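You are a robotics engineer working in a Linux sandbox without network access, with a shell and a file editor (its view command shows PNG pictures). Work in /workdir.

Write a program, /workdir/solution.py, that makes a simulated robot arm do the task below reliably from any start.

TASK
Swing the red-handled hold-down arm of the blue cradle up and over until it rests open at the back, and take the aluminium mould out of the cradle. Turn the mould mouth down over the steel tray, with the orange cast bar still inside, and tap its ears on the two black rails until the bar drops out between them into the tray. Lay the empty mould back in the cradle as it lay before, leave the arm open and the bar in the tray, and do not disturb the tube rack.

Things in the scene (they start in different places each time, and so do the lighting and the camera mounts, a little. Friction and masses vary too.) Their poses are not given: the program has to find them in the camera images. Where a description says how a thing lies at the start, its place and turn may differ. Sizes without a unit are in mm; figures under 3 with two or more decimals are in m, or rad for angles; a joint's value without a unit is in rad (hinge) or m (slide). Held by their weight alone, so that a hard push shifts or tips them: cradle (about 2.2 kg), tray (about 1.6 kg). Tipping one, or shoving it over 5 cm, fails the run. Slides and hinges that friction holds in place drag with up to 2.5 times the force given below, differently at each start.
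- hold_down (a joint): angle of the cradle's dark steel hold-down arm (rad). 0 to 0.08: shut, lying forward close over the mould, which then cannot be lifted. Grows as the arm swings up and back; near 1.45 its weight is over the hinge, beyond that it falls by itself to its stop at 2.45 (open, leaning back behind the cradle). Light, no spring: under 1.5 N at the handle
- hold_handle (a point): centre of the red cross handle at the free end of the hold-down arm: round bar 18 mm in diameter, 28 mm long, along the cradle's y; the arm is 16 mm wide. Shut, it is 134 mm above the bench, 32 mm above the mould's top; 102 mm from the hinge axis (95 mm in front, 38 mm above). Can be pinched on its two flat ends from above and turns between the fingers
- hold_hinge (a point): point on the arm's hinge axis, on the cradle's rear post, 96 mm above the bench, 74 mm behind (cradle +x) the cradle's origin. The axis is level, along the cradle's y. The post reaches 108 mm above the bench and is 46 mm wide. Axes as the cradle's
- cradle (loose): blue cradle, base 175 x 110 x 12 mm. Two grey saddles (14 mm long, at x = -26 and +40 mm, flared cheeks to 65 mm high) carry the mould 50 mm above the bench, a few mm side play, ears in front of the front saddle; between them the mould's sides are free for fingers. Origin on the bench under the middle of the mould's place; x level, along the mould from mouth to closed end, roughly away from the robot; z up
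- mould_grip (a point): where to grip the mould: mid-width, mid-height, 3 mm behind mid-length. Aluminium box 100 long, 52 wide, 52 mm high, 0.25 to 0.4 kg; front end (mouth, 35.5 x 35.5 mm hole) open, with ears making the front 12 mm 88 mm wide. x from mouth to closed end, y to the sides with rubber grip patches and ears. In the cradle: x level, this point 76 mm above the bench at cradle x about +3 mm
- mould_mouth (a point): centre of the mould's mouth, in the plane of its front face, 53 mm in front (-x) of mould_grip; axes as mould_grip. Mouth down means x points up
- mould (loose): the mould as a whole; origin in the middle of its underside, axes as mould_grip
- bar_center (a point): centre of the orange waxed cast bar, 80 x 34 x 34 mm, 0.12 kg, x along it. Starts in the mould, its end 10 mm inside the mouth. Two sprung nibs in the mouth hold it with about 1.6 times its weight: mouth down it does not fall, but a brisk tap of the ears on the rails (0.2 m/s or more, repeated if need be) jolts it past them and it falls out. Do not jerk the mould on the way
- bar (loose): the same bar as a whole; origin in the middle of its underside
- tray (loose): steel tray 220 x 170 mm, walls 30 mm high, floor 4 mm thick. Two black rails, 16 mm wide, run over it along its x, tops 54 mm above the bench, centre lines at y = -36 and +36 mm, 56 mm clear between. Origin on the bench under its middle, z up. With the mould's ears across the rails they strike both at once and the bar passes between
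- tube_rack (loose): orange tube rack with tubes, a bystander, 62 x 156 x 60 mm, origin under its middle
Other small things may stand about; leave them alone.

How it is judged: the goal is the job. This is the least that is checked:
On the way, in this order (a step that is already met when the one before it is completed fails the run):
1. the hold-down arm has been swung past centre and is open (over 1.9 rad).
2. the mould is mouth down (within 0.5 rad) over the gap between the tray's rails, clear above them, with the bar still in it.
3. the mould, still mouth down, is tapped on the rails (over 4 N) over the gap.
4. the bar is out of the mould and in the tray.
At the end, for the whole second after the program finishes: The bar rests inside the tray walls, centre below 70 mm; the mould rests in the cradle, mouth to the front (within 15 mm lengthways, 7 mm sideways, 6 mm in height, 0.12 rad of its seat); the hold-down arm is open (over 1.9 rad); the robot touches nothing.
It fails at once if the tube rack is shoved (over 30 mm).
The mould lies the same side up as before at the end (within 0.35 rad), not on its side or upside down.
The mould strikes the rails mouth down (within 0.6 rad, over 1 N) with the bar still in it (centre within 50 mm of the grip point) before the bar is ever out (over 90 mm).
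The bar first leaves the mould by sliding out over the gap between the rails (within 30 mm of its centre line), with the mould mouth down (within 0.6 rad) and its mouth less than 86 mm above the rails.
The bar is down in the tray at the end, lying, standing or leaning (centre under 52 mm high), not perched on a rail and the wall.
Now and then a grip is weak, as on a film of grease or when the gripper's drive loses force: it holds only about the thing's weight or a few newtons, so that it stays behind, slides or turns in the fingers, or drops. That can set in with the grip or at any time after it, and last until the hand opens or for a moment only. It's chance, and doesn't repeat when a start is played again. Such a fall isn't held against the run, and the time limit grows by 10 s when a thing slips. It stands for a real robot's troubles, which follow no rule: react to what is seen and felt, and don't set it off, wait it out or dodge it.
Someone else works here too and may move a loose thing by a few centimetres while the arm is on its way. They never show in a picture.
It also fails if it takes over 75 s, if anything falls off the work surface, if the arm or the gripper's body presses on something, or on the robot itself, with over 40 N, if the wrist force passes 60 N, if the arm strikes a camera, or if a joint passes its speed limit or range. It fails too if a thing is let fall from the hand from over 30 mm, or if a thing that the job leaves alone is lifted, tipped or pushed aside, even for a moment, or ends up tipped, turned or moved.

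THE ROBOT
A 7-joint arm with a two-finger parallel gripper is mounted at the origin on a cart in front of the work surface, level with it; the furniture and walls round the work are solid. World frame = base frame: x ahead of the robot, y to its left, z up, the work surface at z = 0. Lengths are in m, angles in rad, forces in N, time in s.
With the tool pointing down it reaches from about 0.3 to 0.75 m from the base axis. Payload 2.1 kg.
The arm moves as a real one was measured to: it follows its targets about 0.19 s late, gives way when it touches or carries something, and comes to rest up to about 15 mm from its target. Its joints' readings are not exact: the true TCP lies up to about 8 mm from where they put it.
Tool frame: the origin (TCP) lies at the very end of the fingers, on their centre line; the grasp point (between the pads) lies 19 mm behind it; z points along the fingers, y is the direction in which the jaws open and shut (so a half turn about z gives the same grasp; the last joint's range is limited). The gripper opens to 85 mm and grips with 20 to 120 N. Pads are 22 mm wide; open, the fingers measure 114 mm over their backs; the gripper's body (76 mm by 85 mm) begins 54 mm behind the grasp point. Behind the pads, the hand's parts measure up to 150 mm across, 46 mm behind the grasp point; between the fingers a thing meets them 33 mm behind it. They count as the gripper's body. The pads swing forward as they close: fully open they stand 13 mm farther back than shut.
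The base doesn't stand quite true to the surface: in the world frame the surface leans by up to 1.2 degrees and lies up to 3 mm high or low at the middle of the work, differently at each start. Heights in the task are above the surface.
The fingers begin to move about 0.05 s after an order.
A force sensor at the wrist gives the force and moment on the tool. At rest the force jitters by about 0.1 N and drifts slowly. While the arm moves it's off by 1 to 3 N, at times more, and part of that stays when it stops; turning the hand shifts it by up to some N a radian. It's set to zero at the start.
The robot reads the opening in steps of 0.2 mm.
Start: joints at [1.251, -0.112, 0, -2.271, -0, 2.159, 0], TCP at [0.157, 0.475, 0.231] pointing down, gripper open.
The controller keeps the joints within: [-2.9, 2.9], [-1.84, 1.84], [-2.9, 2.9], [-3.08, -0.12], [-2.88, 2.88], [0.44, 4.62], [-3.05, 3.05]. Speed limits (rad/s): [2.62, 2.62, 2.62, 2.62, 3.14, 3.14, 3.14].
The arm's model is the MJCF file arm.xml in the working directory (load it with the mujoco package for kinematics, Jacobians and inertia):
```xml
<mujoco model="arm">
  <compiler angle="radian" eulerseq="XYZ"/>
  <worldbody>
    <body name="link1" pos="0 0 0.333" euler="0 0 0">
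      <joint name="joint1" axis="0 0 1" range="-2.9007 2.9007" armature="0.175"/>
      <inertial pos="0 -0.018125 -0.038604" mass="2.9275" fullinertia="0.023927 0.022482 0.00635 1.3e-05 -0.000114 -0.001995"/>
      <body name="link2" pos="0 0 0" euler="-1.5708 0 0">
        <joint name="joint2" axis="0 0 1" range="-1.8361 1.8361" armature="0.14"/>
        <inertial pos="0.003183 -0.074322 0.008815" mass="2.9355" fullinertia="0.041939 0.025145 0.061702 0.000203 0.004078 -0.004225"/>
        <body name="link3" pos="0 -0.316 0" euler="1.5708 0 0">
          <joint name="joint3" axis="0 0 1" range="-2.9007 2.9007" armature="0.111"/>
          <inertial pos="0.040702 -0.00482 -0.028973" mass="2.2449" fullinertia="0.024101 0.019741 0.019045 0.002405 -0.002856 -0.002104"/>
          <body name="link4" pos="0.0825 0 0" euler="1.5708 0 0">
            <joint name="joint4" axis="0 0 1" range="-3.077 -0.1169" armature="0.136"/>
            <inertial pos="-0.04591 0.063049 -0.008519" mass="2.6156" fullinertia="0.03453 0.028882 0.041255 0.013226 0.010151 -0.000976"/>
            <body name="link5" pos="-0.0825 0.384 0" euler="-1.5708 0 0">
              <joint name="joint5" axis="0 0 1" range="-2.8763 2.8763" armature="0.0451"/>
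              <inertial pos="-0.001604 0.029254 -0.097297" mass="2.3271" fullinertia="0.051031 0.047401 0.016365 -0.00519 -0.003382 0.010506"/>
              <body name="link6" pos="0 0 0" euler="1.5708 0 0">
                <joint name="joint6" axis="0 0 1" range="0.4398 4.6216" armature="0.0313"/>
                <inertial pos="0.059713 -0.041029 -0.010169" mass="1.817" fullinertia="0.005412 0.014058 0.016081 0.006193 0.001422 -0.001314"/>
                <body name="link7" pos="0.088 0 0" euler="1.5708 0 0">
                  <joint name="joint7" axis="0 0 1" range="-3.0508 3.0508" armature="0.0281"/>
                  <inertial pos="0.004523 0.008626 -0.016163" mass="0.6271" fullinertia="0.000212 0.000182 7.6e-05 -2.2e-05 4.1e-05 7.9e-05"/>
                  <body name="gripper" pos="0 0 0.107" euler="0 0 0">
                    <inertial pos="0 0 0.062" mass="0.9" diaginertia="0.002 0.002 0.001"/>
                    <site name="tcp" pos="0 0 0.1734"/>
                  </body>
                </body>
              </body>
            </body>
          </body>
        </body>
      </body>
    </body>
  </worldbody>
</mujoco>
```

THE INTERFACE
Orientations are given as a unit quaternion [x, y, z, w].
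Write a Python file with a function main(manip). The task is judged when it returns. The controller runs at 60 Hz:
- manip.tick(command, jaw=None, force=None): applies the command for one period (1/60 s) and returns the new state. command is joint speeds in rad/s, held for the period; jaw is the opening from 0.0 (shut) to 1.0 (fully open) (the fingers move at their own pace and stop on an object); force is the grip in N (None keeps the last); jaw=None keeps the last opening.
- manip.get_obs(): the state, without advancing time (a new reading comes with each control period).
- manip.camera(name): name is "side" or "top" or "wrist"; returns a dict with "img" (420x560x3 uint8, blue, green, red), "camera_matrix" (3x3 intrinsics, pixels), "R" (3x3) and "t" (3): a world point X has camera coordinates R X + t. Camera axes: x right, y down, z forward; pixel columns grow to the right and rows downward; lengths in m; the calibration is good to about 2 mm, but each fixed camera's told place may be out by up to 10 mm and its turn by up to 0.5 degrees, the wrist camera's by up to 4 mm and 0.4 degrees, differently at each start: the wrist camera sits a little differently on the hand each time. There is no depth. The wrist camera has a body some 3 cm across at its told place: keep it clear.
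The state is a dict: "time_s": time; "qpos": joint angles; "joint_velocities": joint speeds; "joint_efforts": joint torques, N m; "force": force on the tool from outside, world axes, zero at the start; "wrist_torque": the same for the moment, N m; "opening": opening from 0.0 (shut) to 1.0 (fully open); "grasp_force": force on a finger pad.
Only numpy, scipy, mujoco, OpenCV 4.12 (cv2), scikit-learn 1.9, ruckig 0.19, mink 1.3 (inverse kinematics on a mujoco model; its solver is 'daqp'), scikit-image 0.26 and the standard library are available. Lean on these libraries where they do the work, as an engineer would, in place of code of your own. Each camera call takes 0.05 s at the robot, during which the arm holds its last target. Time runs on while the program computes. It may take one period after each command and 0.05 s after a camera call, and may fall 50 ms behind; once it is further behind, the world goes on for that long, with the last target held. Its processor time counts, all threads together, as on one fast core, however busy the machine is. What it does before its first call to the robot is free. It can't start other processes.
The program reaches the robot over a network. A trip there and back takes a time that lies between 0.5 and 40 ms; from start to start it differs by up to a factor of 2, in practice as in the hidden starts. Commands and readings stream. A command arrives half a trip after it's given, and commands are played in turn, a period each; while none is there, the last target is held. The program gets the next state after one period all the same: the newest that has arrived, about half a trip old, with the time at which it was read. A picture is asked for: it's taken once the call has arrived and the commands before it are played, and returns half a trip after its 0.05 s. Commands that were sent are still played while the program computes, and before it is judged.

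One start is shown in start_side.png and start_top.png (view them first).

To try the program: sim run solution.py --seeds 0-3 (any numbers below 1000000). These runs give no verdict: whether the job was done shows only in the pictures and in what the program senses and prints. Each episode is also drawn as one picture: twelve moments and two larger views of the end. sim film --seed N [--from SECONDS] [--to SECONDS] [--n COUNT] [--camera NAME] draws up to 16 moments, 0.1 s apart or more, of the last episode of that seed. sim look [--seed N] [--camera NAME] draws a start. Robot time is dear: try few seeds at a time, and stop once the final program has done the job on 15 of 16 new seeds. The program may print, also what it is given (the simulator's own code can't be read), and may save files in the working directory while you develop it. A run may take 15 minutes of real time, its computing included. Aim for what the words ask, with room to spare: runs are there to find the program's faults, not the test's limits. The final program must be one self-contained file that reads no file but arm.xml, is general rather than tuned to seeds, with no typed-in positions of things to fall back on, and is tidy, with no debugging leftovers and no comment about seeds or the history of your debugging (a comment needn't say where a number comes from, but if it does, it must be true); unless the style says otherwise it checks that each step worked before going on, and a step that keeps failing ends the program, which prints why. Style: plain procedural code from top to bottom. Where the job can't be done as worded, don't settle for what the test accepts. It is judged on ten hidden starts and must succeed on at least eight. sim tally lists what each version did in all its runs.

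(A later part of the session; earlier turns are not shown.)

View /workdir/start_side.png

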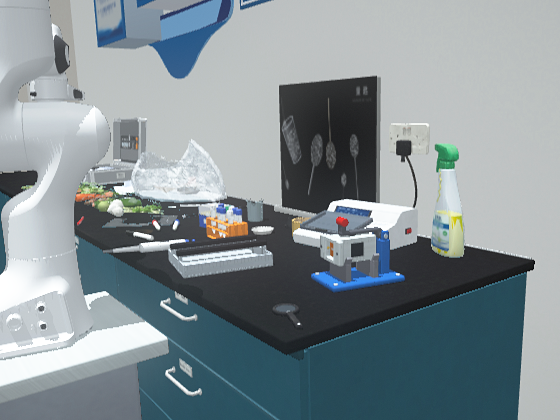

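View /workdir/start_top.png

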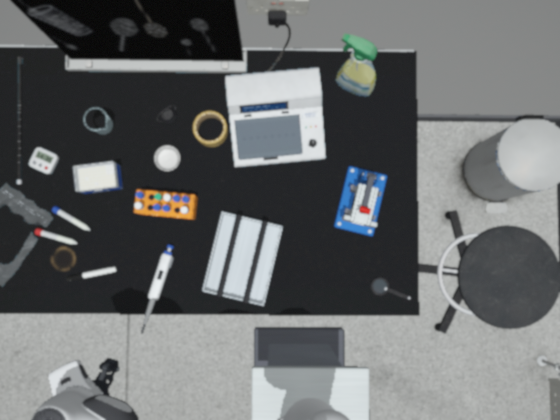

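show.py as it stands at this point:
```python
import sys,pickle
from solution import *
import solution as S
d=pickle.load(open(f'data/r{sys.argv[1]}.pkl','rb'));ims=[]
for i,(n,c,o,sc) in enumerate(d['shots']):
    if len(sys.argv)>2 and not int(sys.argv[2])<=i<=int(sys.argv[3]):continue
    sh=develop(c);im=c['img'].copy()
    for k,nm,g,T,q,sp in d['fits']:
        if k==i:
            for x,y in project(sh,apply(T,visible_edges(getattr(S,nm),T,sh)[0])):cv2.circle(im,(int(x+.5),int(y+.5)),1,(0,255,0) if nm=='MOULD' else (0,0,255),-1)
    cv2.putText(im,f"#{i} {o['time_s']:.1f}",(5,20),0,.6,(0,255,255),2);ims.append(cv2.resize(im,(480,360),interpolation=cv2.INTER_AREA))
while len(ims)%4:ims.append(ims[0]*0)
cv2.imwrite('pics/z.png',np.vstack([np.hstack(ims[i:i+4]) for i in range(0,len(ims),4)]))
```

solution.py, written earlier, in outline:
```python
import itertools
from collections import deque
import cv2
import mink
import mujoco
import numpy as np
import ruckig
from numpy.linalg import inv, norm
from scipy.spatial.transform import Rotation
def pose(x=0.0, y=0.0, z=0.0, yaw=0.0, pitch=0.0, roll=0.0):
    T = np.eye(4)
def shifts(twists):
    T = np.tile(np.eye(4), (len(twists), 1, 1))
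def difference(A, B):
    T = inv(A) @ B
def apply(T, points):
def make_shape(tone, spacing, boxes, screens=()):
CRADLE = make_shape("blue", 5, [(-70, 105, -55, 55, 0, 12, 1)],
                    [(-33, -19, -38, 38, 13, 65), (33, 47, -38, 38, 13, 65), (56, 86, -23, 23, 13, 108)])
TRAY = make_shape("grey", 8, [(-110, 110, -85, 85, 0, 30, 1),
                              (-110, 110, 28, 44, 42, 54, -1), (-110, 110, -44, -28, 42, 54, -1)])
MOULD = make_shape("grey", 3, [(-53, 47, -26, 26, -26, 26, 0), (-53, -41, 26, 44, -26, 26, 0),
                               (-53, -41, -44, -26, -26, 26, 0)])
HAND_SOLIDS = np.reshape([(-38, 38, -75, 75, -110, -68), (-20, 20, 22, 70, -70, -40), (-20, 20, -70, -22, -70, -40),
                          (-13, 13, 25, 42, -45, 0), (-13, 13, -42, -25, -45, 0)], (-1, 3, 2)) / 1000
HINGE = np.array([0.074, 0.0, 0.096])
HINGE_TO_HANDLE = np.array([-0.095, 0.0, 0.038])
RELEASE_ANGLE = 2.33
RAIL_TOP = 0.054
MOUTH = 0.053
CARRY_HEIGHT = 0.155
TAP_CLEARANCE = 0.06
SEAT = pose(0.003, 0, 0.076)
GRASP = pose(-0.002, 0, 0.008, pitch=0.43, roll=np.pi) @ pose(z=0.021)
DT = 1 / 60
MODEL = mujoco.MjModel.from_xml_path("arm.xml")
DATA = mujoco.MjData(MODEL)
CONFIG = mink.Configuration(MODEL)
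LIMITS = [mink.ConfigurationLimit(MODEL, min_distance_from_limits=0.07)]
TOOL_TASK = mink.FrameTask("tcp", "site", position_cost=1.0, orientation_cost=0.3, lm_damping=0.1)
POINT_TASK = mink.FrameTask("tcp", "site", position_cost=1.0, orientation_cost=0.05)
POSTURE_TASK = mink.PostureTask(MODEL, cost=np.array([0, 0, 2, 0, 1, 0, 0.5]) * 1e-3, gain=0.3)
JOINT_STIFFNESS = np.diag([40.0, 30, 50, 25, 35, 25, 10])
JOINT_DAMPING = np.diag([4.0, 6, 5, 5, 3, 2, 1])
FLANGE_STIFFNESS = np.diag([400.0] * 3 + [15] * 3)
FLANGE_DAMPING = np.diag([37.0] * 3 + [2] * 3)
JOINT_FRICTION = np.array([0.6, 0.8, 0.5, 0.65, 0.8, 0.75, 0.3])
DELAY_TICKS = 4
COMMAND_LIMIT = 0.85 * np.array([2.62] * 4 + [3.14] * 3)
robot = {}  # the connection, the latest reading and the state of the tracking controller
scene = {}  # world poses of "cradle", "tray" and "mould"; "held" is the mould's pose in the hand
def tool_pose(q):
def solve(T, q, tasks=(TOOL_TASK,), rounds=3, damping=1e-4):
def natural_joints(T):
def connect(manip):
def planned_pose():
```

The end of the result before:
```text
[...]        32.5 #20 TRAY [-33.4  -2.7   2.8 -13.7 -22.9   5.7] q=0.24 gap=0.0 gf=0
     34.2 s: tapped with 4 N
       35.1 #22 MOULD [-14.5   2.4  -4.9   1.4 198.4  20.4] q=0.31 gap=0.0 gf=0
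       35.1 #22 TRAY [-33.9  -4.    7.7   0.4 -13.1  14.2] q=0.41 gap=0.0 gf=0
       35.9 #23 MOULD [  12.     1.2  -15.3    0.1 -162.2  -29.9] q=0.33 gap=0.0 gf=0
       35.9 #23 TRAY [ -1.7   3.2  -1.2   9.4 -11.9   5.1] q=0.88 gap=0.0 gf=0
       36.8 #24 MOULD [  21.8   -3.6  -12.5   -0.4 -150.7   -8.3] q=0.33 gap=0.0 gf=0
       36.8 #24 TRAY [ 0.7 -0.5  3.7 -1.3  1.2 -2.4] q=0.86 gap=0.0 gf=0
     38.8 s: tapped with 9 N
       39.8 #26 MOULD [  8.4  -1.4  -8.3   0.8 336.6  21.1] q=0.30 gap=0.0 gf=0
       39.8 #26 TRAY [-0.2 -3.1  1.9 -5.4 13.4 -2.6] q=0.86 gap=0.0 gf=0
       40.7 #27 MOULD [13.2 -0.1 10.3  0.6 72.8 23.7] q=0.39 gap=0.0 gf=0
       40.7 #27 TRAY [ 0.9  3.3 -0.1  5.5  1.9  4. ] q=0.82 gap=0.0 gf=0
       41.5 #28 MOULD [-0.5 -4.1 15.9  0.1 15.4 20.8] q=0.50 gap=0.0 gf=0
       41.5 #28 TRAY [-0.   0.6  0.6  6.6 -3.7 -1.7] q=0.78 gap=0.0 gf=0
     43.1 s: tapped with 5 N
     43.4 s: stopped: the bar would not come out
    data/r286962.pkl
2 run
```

```bash
cd /workdir; python3 show.py 2895393 1 16; cat > tr.py <<'E'
import sys,pickle
from solution import *
np.set_printoptions(precision=1,suppress=True,linewidth=190)
d=pickle.load(open(f'data/r{sys.argv[1]}.pkl','rb'));L=d['log']
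for i in range(4,len(L),int(sys.argv[4])):
    o=L[i][1]
    if float(sys.argv[2])<=o['time_s']<=float(sys.argv[3]):
        A=tool_pose(L[i-3][0]);B=tool_pose(o['qpos'])
        print(f"{o['time_s']:.2f}",B[:3,3]*1000,(B-A)[:3,3]*1000,difference(A,B)[3:]*1000,'F',o['force'],'T',o['wrist_torque']*10,round(o['opening']*85,1),round(o['grasp_force']))
E
python3 tr.py 2895393 2.4 7.5 12; echo; python3 tr.py 2895393 18.2 19.2 2;echo; python3 tr.py 2895393 24.3 27.5 8; echo; python3 tr.py 286962 11.6 13.4 5
```

View /workdir/pics/z.png

```text
2.58 [469.9 192.  162.5] [ 0.3 -1.2 -2.9] [-0.5 -0.6 -2.8] F [ 1.6 -2.4 -0.3] T [-0.3 -0.9 -0.3] 63.7 0
2.77 [469.7 192.  159.3] [ 0.3 -1.5  3.4] [-0.2 -1.  -1.8] F [ 2.2 -2.  -0.1] T [-0.4 -1.  -0.3] 63.7 0
2.98 [469.5 192.  140.1] [ 0.7 -2.1  5.5] [ 1.9  1.3 -0.2] F [ 2.1 -2.6 -0. ] T [-0.3 -0.9 -0.2] 63.7 0
3.17 [468.8 192.3 125.7] [ 0.2 -2.1  0.6] [ 1.1  0.5 -0.6] F [ 1.6 -2.6 -1.2] T [-0.3 -0.9 -0.3] 63.7 0
3.38 [468.4 193.3 125.2] [-0.2 -1.1  0.1] [ 1.   0.2 -2.6] F [ 1.5 -2.6 -0.1] T [-0.4 -1.  -0.4] 63.7 0
3.58 [468.  194.1 125.2] [-0.6 -0.3  0.1] [ 1.1  0.1 -4.1] F [ 1.6 -2.4 -0.1] T [-0.2 -0.9 -0.3] 40.8 0
3.77 [468.2 195.1 125.4] [-0.4  0.8  0.3] [ 3.6  0.6 -3.5] F [ 1.1 -3.5  1.9] T [-4.   0.9 -0.7] 27.4 26
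3.98 [468.2 195.1 125.4] [-0.4  0.8  0.2] [ 3.6  0.4 -3.5] F [ 1.1 -3.4  2.1] T [-3.6  1.1 -0.7] 27.4 26
4.17 [468.2 195.1 125.5] [-1.   1.  -1.6] [ 3.6 -2.4 -3.5] F [ 1.6 -3.2 -0.2] T [-3.2 -0.5 -0.7] 27.4 26
4.38 [468.9 194.9 127. ] [-2.9  1.5 -5.6] [ 2.2 -7.1 -2.2] F [ 1.9 -1.2 -4.1] T [ 3.1 -0.4 -0.1] 27.4 25
4.58 [471.5 194.  132.3] [ -6.2   2.3 -10.3] [ -4.  -17.7  -1.9] F [ 0.3 -2.  -4. ] T [ 1.9  5.1 -0.1] 27.4 25
4.78 [479.  191.5 144.7] [ -8.9   3.  -11.3] [ -7.1 -23.7  -2.4] F [-1.1 -3.1 -2.9] T [ 1.2  7.4 -0.1] 27.4 25
4.97 [492.6 187.2 160.4] [-11.3   3.6 -10.1] [ -7.6 -26.3  -2.7] F [-1.4 -3.3 -1.8] T [ 0.8 10.4 -0.3] 27.4 25
5.17 [512.5 181.  175.4] [-13.4   4.4  -7.2] [ -6.1 -26.6  -2.4] F [-2.1 -4.3 -1.7] T [ 1.7 11.5 -0.2] 27.4 25
5.38 [538.2 173.2 186. ] [-14.    5.1  -2.9] [ -4.3 -24.9  -1.4] F [-2.2 -2.2  1.2] T [ 1.1 12.2 -0.5] 27.4 24
5.58 [567.3 164.6 189.4] [-12.4   5.    1.2] [ -0.9 -19.3  -0.4] F [-1.8 -2.4  2.7] T [ 0.9 10.5 -0.7] 27.4 24
5.78 [594.9 156.6 184.8] [-9.8  4.7  4.1] [  2.1 -13.7  -1. ] F [-0.3 -3.6  2.5] T [ 0.9  9.1 -0.5] 27.4 25
5.97 [617.7 150.2 174.7] [-6.9  4.6  5.9] [ 4.2 -8.4 -1. ] F [ 0.8 -3.1  3.5] T [ 1.2  7.2 -0.5] 27.4 25
6.17 [634.3 145.7 162.5] [-4.3  4.3  6.8] [ 5.6 -4.1 -0.8] F [ 0.4 -3.   4.5] T [ 0.4  5.  -0.7] 27.4 25
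6.38 [645.  142.9 151.4] [-2.   4.1  7.1] [ 7.3 -0.3 -0.4] F [ 1.8 -2.6  3.1] T [ 1.   4.  -0.3] 27.4 26
6.58 [650.8 141.4 143.8] [-0.6  3.9  7. ] [ 7.5  2.4 -0.3] F [ 1.3 -2.8  3.3] T [ 0.8  3.2 -0.2] 27.4 26
6.78 [653.3 140.7 140.1] [-0.1  3.9  6.7] [ 7.2  3.8 -0.2] F [ 1.5 -2.6  3. ] T [ 1.3  3.9 -0.3] 27.4 26
6.97 [653.9 140.6 139.1] [0.  3.9 6.3] [ 6.7  3.8 -0.2] F [ 1.4 -2.5  3.4] T [ 1.   4.3 -0.3] 27.4 26
7.17 [653.3 140.5 136. ] [-0.6  3.9  3.2] [ 4.7  0.9 -1.1] F [ 1.3 -2.   1.1] T [ 1.3  3.4 -0.3] 52.7 0
7.38 [653.  140.7 133.6] [-0.9  4.   0.9] [ 4.  -0.6 -1.5] F [ 1.9 -2.3  0.6] T [ 1.2  3.4 -0.4] 63.7 0

18.22 [562.7 -73.4 162.5] [ 0.8 -0.3 -1. ] [-0.9 -1.  -2.8] F [ 0.5 -2.  -1.7] T [-2.  19.3 -0.4] 50.7 105
18.25 [562.8 -73.7 162.7] [ 1.  -0.6 -0.9] [-1.  -0.7 -2.4] F [ 0.4 -1.9 -1.8] T [-1.9 19.4 -0.5] 50.7 105
18.33 [563.  -74.3 162.9] [ 1.1 -1.1 -0.6] [-1.   0.  -1.4] F [ 0.9 -1.8 -1.4] T [-1.8 19.  -0.4] 50.7 105
18.37 [562.9 -74.4 163. ] [ 1.1 -1.3 -0.4] [-1.   0.1 -1.1] F [ 0.8 -1.8 -1.4] T [-2.  19.3 -0.5] 50.7 105
18.40 [563.  -74.6 163. ] [ 1.1 -1.4  2.1] [-1.1  0.2 -0.9] F [-0.2 -1.4 -1.1] T [-1.6 19.4 -0.2] 50.7 105
18.43 [563.7 -74.7 163.5] [ 1.8 -1.6  9.1] [-0.9  3.6 -2.8] F [-1.2 -0.7 -2.5] T [-1.7 23.7  0.8] 50.7 105
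18.47 [565.9 -75.4 165.8] [ 4.1 -2.3 21. ] [-1.8 17.6 -9.3] F [-0.6 -0.3 -1.5] T [-0.9 20.6  1.5] 50.7 105
18.50 [569.  -76.9 167.4] [ 7.1 -3.7 32.5] [ -4.9  35.3 -16.4] F [-0.  -2.2  5.7] T [-0.9  8.  -1.1] 50.7 105
18.53 [571.3 -78.2 163.7] [ 9.4 -5.1 38.8] [ -7.9  42.  -17.2] F [ 1.3 -2.5  5.8] T [-1.4  9.4 -2. ] 50.7 105
18.57 [572.2 -78.9 154.9] [10.3 -5.8 40. ] [ -9.1  37.8 -15.4] F [ 0.7 -1.5  3.1] T [-1.9 14.6 -1.4] 50.7 105
18.60 [572.2 -79.1 143.6] [10.4 -6.  38.7] [ -9.   30.5 -13.1] F [-0.3 -0.2  0.3] T [-1.8 17.  -0.9] 50.7 105
18.63 [571.6 -78.9 131.1] [ 9.8 -5.7 36.2] [ -8.1  23.4 -10.8] F [ 0.7 -0.3 -0.9] T [-1.8 18.1 -0.8] 50.7 105
18.67 [570.8 -78.4 118.3] [ 8.9 -5.3 31.6] [-6.8 17.4 -8.6] F [ 1.7 -2.8 -3.2] T [-2.  19.8 -0.5] 50.7 105
18.70 [569.3 -77.8 105.7] [ 7.5 -4.6 23.5] [-5.2 11.2 -6. ] F [ 3.2 -2.5 -4.6] T [-2.3 21.4 -1.3] 50.7 105
18.73 [568.7 -77.2 101.1] [ 6.9 -4.  19.8] [-4.1 24.8 -5. ] F [ 1.  -2.4  3.2] T [-1.5  6.2 -1.2] 50.7 107
18.77 [568.3 -77.1 101.2] [ 6.5 -3.9 19.8] [-4.3 41.6 -4.6] F [-1.4 -3.4  7.6] T [-1.7 -1.1 -3.2] 50.7 108
18.80 [567.8 -77.  101.4] [ 5.9 -3.9 20. ] [-4.7 49.2 -4.2] F [ 0.8 -2.3  7.4] T [-1.8 -2.9 -3.6] 50.7 107
18.83 [567.6 -77.  101.4] [ 5.8 -3.9 20. ] [-4.7 51.9 -4.1] F [ 0.2 -2.   7.1] T [-1.4 -0.3 -2.6] 50.7 110
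18.87 [567.8 -77.  101.5] [ 5.9 -3.9 20.2] [-4.7 52.5 -4.3] F [-0.1 -1.3  4.6] T [-0.5  8.4 -0.2] 50.7 112
18.90 [567.9 -76.9 101.6] [ 6.  -3.8 20.2] [-4.5 52.6 -4.4] F [ 0.5 -2.5  4.6] T [-1.9  6.8 -2.3] 50.7 112
18.93 [567.9 -76.9 101.6] [ 6.  -3.7 20.2] [-4.5 52.6 -4.4] F [ 0.3 -2.5  4.6] T [-1.8  6.8 -2.4] 50.7 112
18.97 [567.9 -76.9 101.6] [ 6.  -3.8 20.2] [-4.5 52.6 -4.4] F [ 0.2 -2.4  4.6] T [-1.5  7.1 -2.2] 50.7 112
19.00 [567.9 -76.9 101.6] [ 6.  -3.8 20.2] [-4.5 52.6 -4.4] F [ 0.2 -2.6  4.6] T [-1.5  7.  -1.9] 50.7 112
19.03 [567.9 -76.9 101.6] [ 6.  -3.8 20.2] [-4.5 52.6 -4.4] F [ 0.2 -2.5  4.6] T [-1.4  7.1 -1.9] 50.7 112
19.07 [567.9 -76.9 101.6] [ 6.  -3.8 20.1] [-4.5 52.6 -4.4] F [ 0.2 -2.5  4.6] T [-1.4  7.  -2.2] 50.7 112
19.10 [567.9 -76.9 101.6] [ 6.  -3.7 19.8] [-4.6 52.6 -4.5] F [ 0.3 -2.5  4.6] T [-1.6  7.1 -2.1] 50.7 112
19.13 [567.9 -76.9 101.6] [ 6.  -3.8 19.2] [-4.7 52.7 -4.6] F [ 0.2 -2.5  4.4] T [-1.5  7.4 -2. ] 50.7 112
19.17 [567.9 -76.9 101.7] [ 6.1 -3.8 18.3] [-5.  52.6 -4.9] F [ 0.1 -2.1  3.2] T [-1.2  9.9 -1.3] 50.7 112
19.20 [567.9 -76.9 101.6] [ 6.1 -3.8 16.8] [-5.3 50.8 -5.6] F [ 1.1 -1.9  3.2] T [-0.   7.8 -0.9] 50.7 112

24.40 [469.  191.2 157.4] [ 0.6  1.9 -1. ] [ 1.8 -2.1  5.9] F [ 1.5 -2.4 -3.3] T [-3.3 -9.2  0. ] 50.7 111
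24.53 [468.6 191.1 157.5] [-0.1  1.7  0.4] [ 2.  -1.5  6.2] F [ 1.5 -2.3 -3. ] T [-3.  -9.1 -0.1] 50.7 111
24.67 [468.5 190.9 155.4] [-1.2  1.7  3.4] [2.3 0.5 6.9] F [ 0.9 -1.8 -2.5] T [-3.  -8.7 -0.1] 50.7 111
24.80 [469.8 190.3 148.4] [-1.7  1.3  5.3] [ 2.3  3.5 -0.4] F [ 0.5 -2.2 -2.5] T [-2.6 -8.9 -0.1] 50.7 111
24.93 [471.5 189.  135.9] [-2.5  0.2  4.6] [ 1.   4.9 -3.9] F [ 1.2 -1.6 -3.3] T [-3.  -8.9 -0. ] 50.7 111
25.07 [473.5 187.1 121.7] [-2.9 -1.4  2.4] [-0.7  4.  -4.3] F [ 2.  -2.1 -3.7] T [-2.9 -9.4 -0.1] 50.7 111
25.20 [476.  185.3 109.7] [-2.5 -3.   0.3] [-2.   2.6 -3.7] F [ 1.8 -2.8 -3.1] T [-3.1 -9.6 -0.1] 50.7 111
25.33 [478.1 184.8 102.2] [-1.5 -3.4 -1.2] [-2.5  1.5 -3. ] F [ 0.9 -2.5 -3.8] T [-3.1 -9.8  0. ] 50.7 111
25.47 [479.5 185.3  99.6] [-0.6 -2.7 -1.7] [-1.8  0.6 -2.3] F [ 1.7 -2.1 -3.7] T [-3.1 -9.4 -0.1] 50.7 111
25.60 [480.8 186.  100.1] [ 0.7 -2.  -1.1] [ 0.5  1.8 -2.2] F [ 1.6 -2.5 -3.5] T [-3.  -9.3 -0. ] 50.7 111
25.73 [481.7 186.6 100.7] [ 1.6 -1.5 -0.5] [ 2.5  2.9 -2.2] F [ 1.  -2.1 -3. ] T [-3.  -9.3 -0.2] 50.7 111
25.92 [481.9 186.8 100.8] [ 1.8 -1.2  0.1] [ 3.5  2.9 -1.9] F [ 1.4 -2.1 -3. ] T [-3.  -9.2 -0.1] 50.7 111
26.05 [481.  186.7  97.7] [ 0.8 -1.4  2.4] [ 2.  -0.1 -0.1] F [ 0.9 -2.7 -2.4] T [-3.  -8.9  0.1] 50.7 111
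26.18 [480.8 186.8  87.8] [ 0.7 -1.4  3.6] [ 1.1 -1.1  1.9] F [ 1.  -2.5 -3.4] T [-3.1 -9.3 -0.1] 50.7 111
26.32 [481.  186.9  75. ] [ 0.9 -1.3  2.3] [ 0.7 -1.4  2.5] F [ 1.5 -2.5 -4.1] T [-3.1 -9.6 -0.1] 50.7 111
26.45 [481.5 187.3  68.8] [ 1.4 -1.   2.4] [ 1.8 -0.8  2.7] F [ 2.6 -2.5 -2. ] T [ -2.6 -10.6  -0.4] 50.7 112
26.58 [481.7 187.3  68.5] [ 1.5 -0.9  1.2] [ 2.2 -0.2  2.6] F [ 1.7 -2.3  0.5] T [-2.  -7.6 -0.3] 50.7 112
26.72 [481.6 187.4  68.4] [ 1.4 -0.9  1.1] [ 2.1 -0.4  2.5] F [ 1.1 -2.3 -1. ] T [-2. -6.  0.] 54.2 0
26.85 [481.4 187.3  68.3] [ 1.3 -0.9  1. ] [ 2.  -0.6  2.6] F [ 1.2 -2.2 -0.9] T [-2.  -6.2 -0.1] 72.9 0
26.98 [481.4 187.3  68.3] [ 1.3 -0.9  1. ] [ 2.  -0.7  2.6] F [ 1.3 -2.4 -0.9] T [-2.2 -6.6  0. ] 84.9 0
27.12 [481.4 187.4  68.3] [ 1.3 -0.9  1. ] [ 2.  -0.7  2.6] F [ 1.5 -2.2 -1. ] T [-2.1 -6.5 -0.1] 85.1 0
27.25 [481.5 187.4  68.6] [ 1.3 -0.9 -1.9] [2.3 0.  2.5] F [ 1.6 -2.6 -2.1] T [-2.2 -7.1  0. ] 85.1 0
27.38 [480.  188.2  80. ] [-0.1 -0.1 -9.3] [ 2.2 -4.1 -1. ] F [ 1.1 -2.5 -3.9] T [-2.4 -7.1  0.1] 85.1 0

11.62 [ 553.3 -181.7   76.4] [-1.5 -1.4  7. ] [ 2.5 -2.4  2.3] F [-1.8 -0.3 -0.5] T [ 1.8 -5.4 -0.1] 85.1 0
11.70 [ 553.1 -180.6   69.5] [-1.6 -0.7  3.9] [ 2.3 -3.1  1.6] F [-1.3 -0.  -1.4] T [ 1.8 -5.6 -0. ] 85.1 0
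11.78 [ 553.2 -180.    66.3] [-1.6 -0.1  1.6] [ 1.9 -3.7  1.1] F [-0.4  0.2 -0.5] T [ 1.8 -5.4 -0. ] 85.1 0
11.87 [ 553.4 -179.6   65.5] [-1.3  0.2  0.9] [ 1.3 -3.7  0.7] F [-1.  -0.1  0.5] T [ 1.8 -5.3 -0.1] 85.1 0
11.95 [ 553.7 -179.4   65.3] [-1.   0.5  0.7] [ 0.6 -3.1  0.4] F [-0.7 -0.2  0.5] T [ 1.7 -5.1 -0.1] 85.1 0
12.03 [ 554.  -179.3   65.1] [-0.7  0.5  0.5] [ 0.1 -2.3  0.2] F [-0.5 -0.2  0.2] T [ 1.5 -5.3 -0.1] 81.6 0
12.12 [ 554.2 -179.3   65. ] [-0.6  0.5  0.4] [-0.2 -1.7  0.1] F [-0.7 -0.1  0.3] T [ 1.7 -5.3 -0.1] 70.7 0
12.20 [ 554.2 -179.3   65. ] [-0.5  0.5  0.3] [-0.3 -1.6  0. ] F [-2.7  2.7  0.9] T [ 8.9 -1.5 -3.9] 58.7 0
12.28 [ 555.5 -177.6   66.1] [0.8 2.2 1.5] [-2.1  1.  -1.4] F [ 0.2 -0.  -2.2] T [  1.8 -10.8   0.6] 50.7 107
12.37 [ 556.5 -176.7   65.3] [1.8 3.1 0.7] [-4.1  2.9 -1.8] F [-2.3  0.7  2.9] T [ 1.6  3.4 -1.5] 50.7 107
12.50 [ 556.5 -177.    65.4] [1.8 2.8 0.8] [-5.4  2.5 -1.1] F [-0.5  0.5  2. ] T [ 1.4 -4.9 -0.3] 50.7 108
12.58 [ 556.5 -177.1   65.4] [ 1.8  2.8 -0. ] [-5.6  2.2 -1.2] F [-0.5  0.2 -2. ] T [ 2.1 -8.6 -0.1] 51.3 54
12.67 [ 556.8 -177.3   66.3] [ 2.5  2.6 -3.4] [-6.5  2.  -1.1] F [-0.4  0.  -4.4] T [  3.  -10.3  -0.1] 51.3 52
12.75 [ 555.5 -178.1   72.1] [ 1.9  2.  -6.8] [-6.2 -3.8  0.9] F [-1.5 -0.7 -4.4] T [ 3.1 -9.5 -0.2] 51.3 47
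12.83 [ 553.8 -179.5   84.3] [ 1.3  0.7 -7.8] [-5.5 -9.9  1.7] F [-0.7  1.5 -2.9] T [ 5.5 -7.  -1.4] 51.3 28
12.92 [ 552.3 -180.4  101.6] [ 1.   0.1 -5.7] [ -1.2 -11.6   2.1] F [ 0.1  1.2 -1.4] T [ 4.7 -6.5 -1.1] 49.7 37
13.00 [ 551.7 -182.2  120.9] [ 1.6 -1.5 -1.2] [-1.3 -8.9  2.8] F [-0.9 -1.4  1.8] T [ 1.3 -5.1 -0. ] 36.9 0
13.08 [ 551.1 -183.6  138.5] [ 2.  -2.8  4.7] [-1.9 -4.4  3.8] F [-1.3  1.1  1.2] T [ 1.4 -4.5  0. ] 23.7 0
13.17 [ 550.4 -184.2  150.6] [ 1.8 -3.2  9.6] [-2.3  0.2  4.2] F [-1.   0.6  2.9] T [ 1.3 -4.3 -0.1] 10.5 0
13.25 [ 549.7 -183.9  155.6] [ 1.3 -2.9 11.9] [-2.5  3.1  3.9] F [-0.3  0.3  1.7] T [ 1.2 -4.7  0.1] 0.2 0
13.33 [ 548.3 -183.   155. ] [ 0.  -2.  11.2] [-0.9  1.1  2.6] F [0.3 0.  0.2] T [ 1.5 -5.5  0. ] 0.0 0
```

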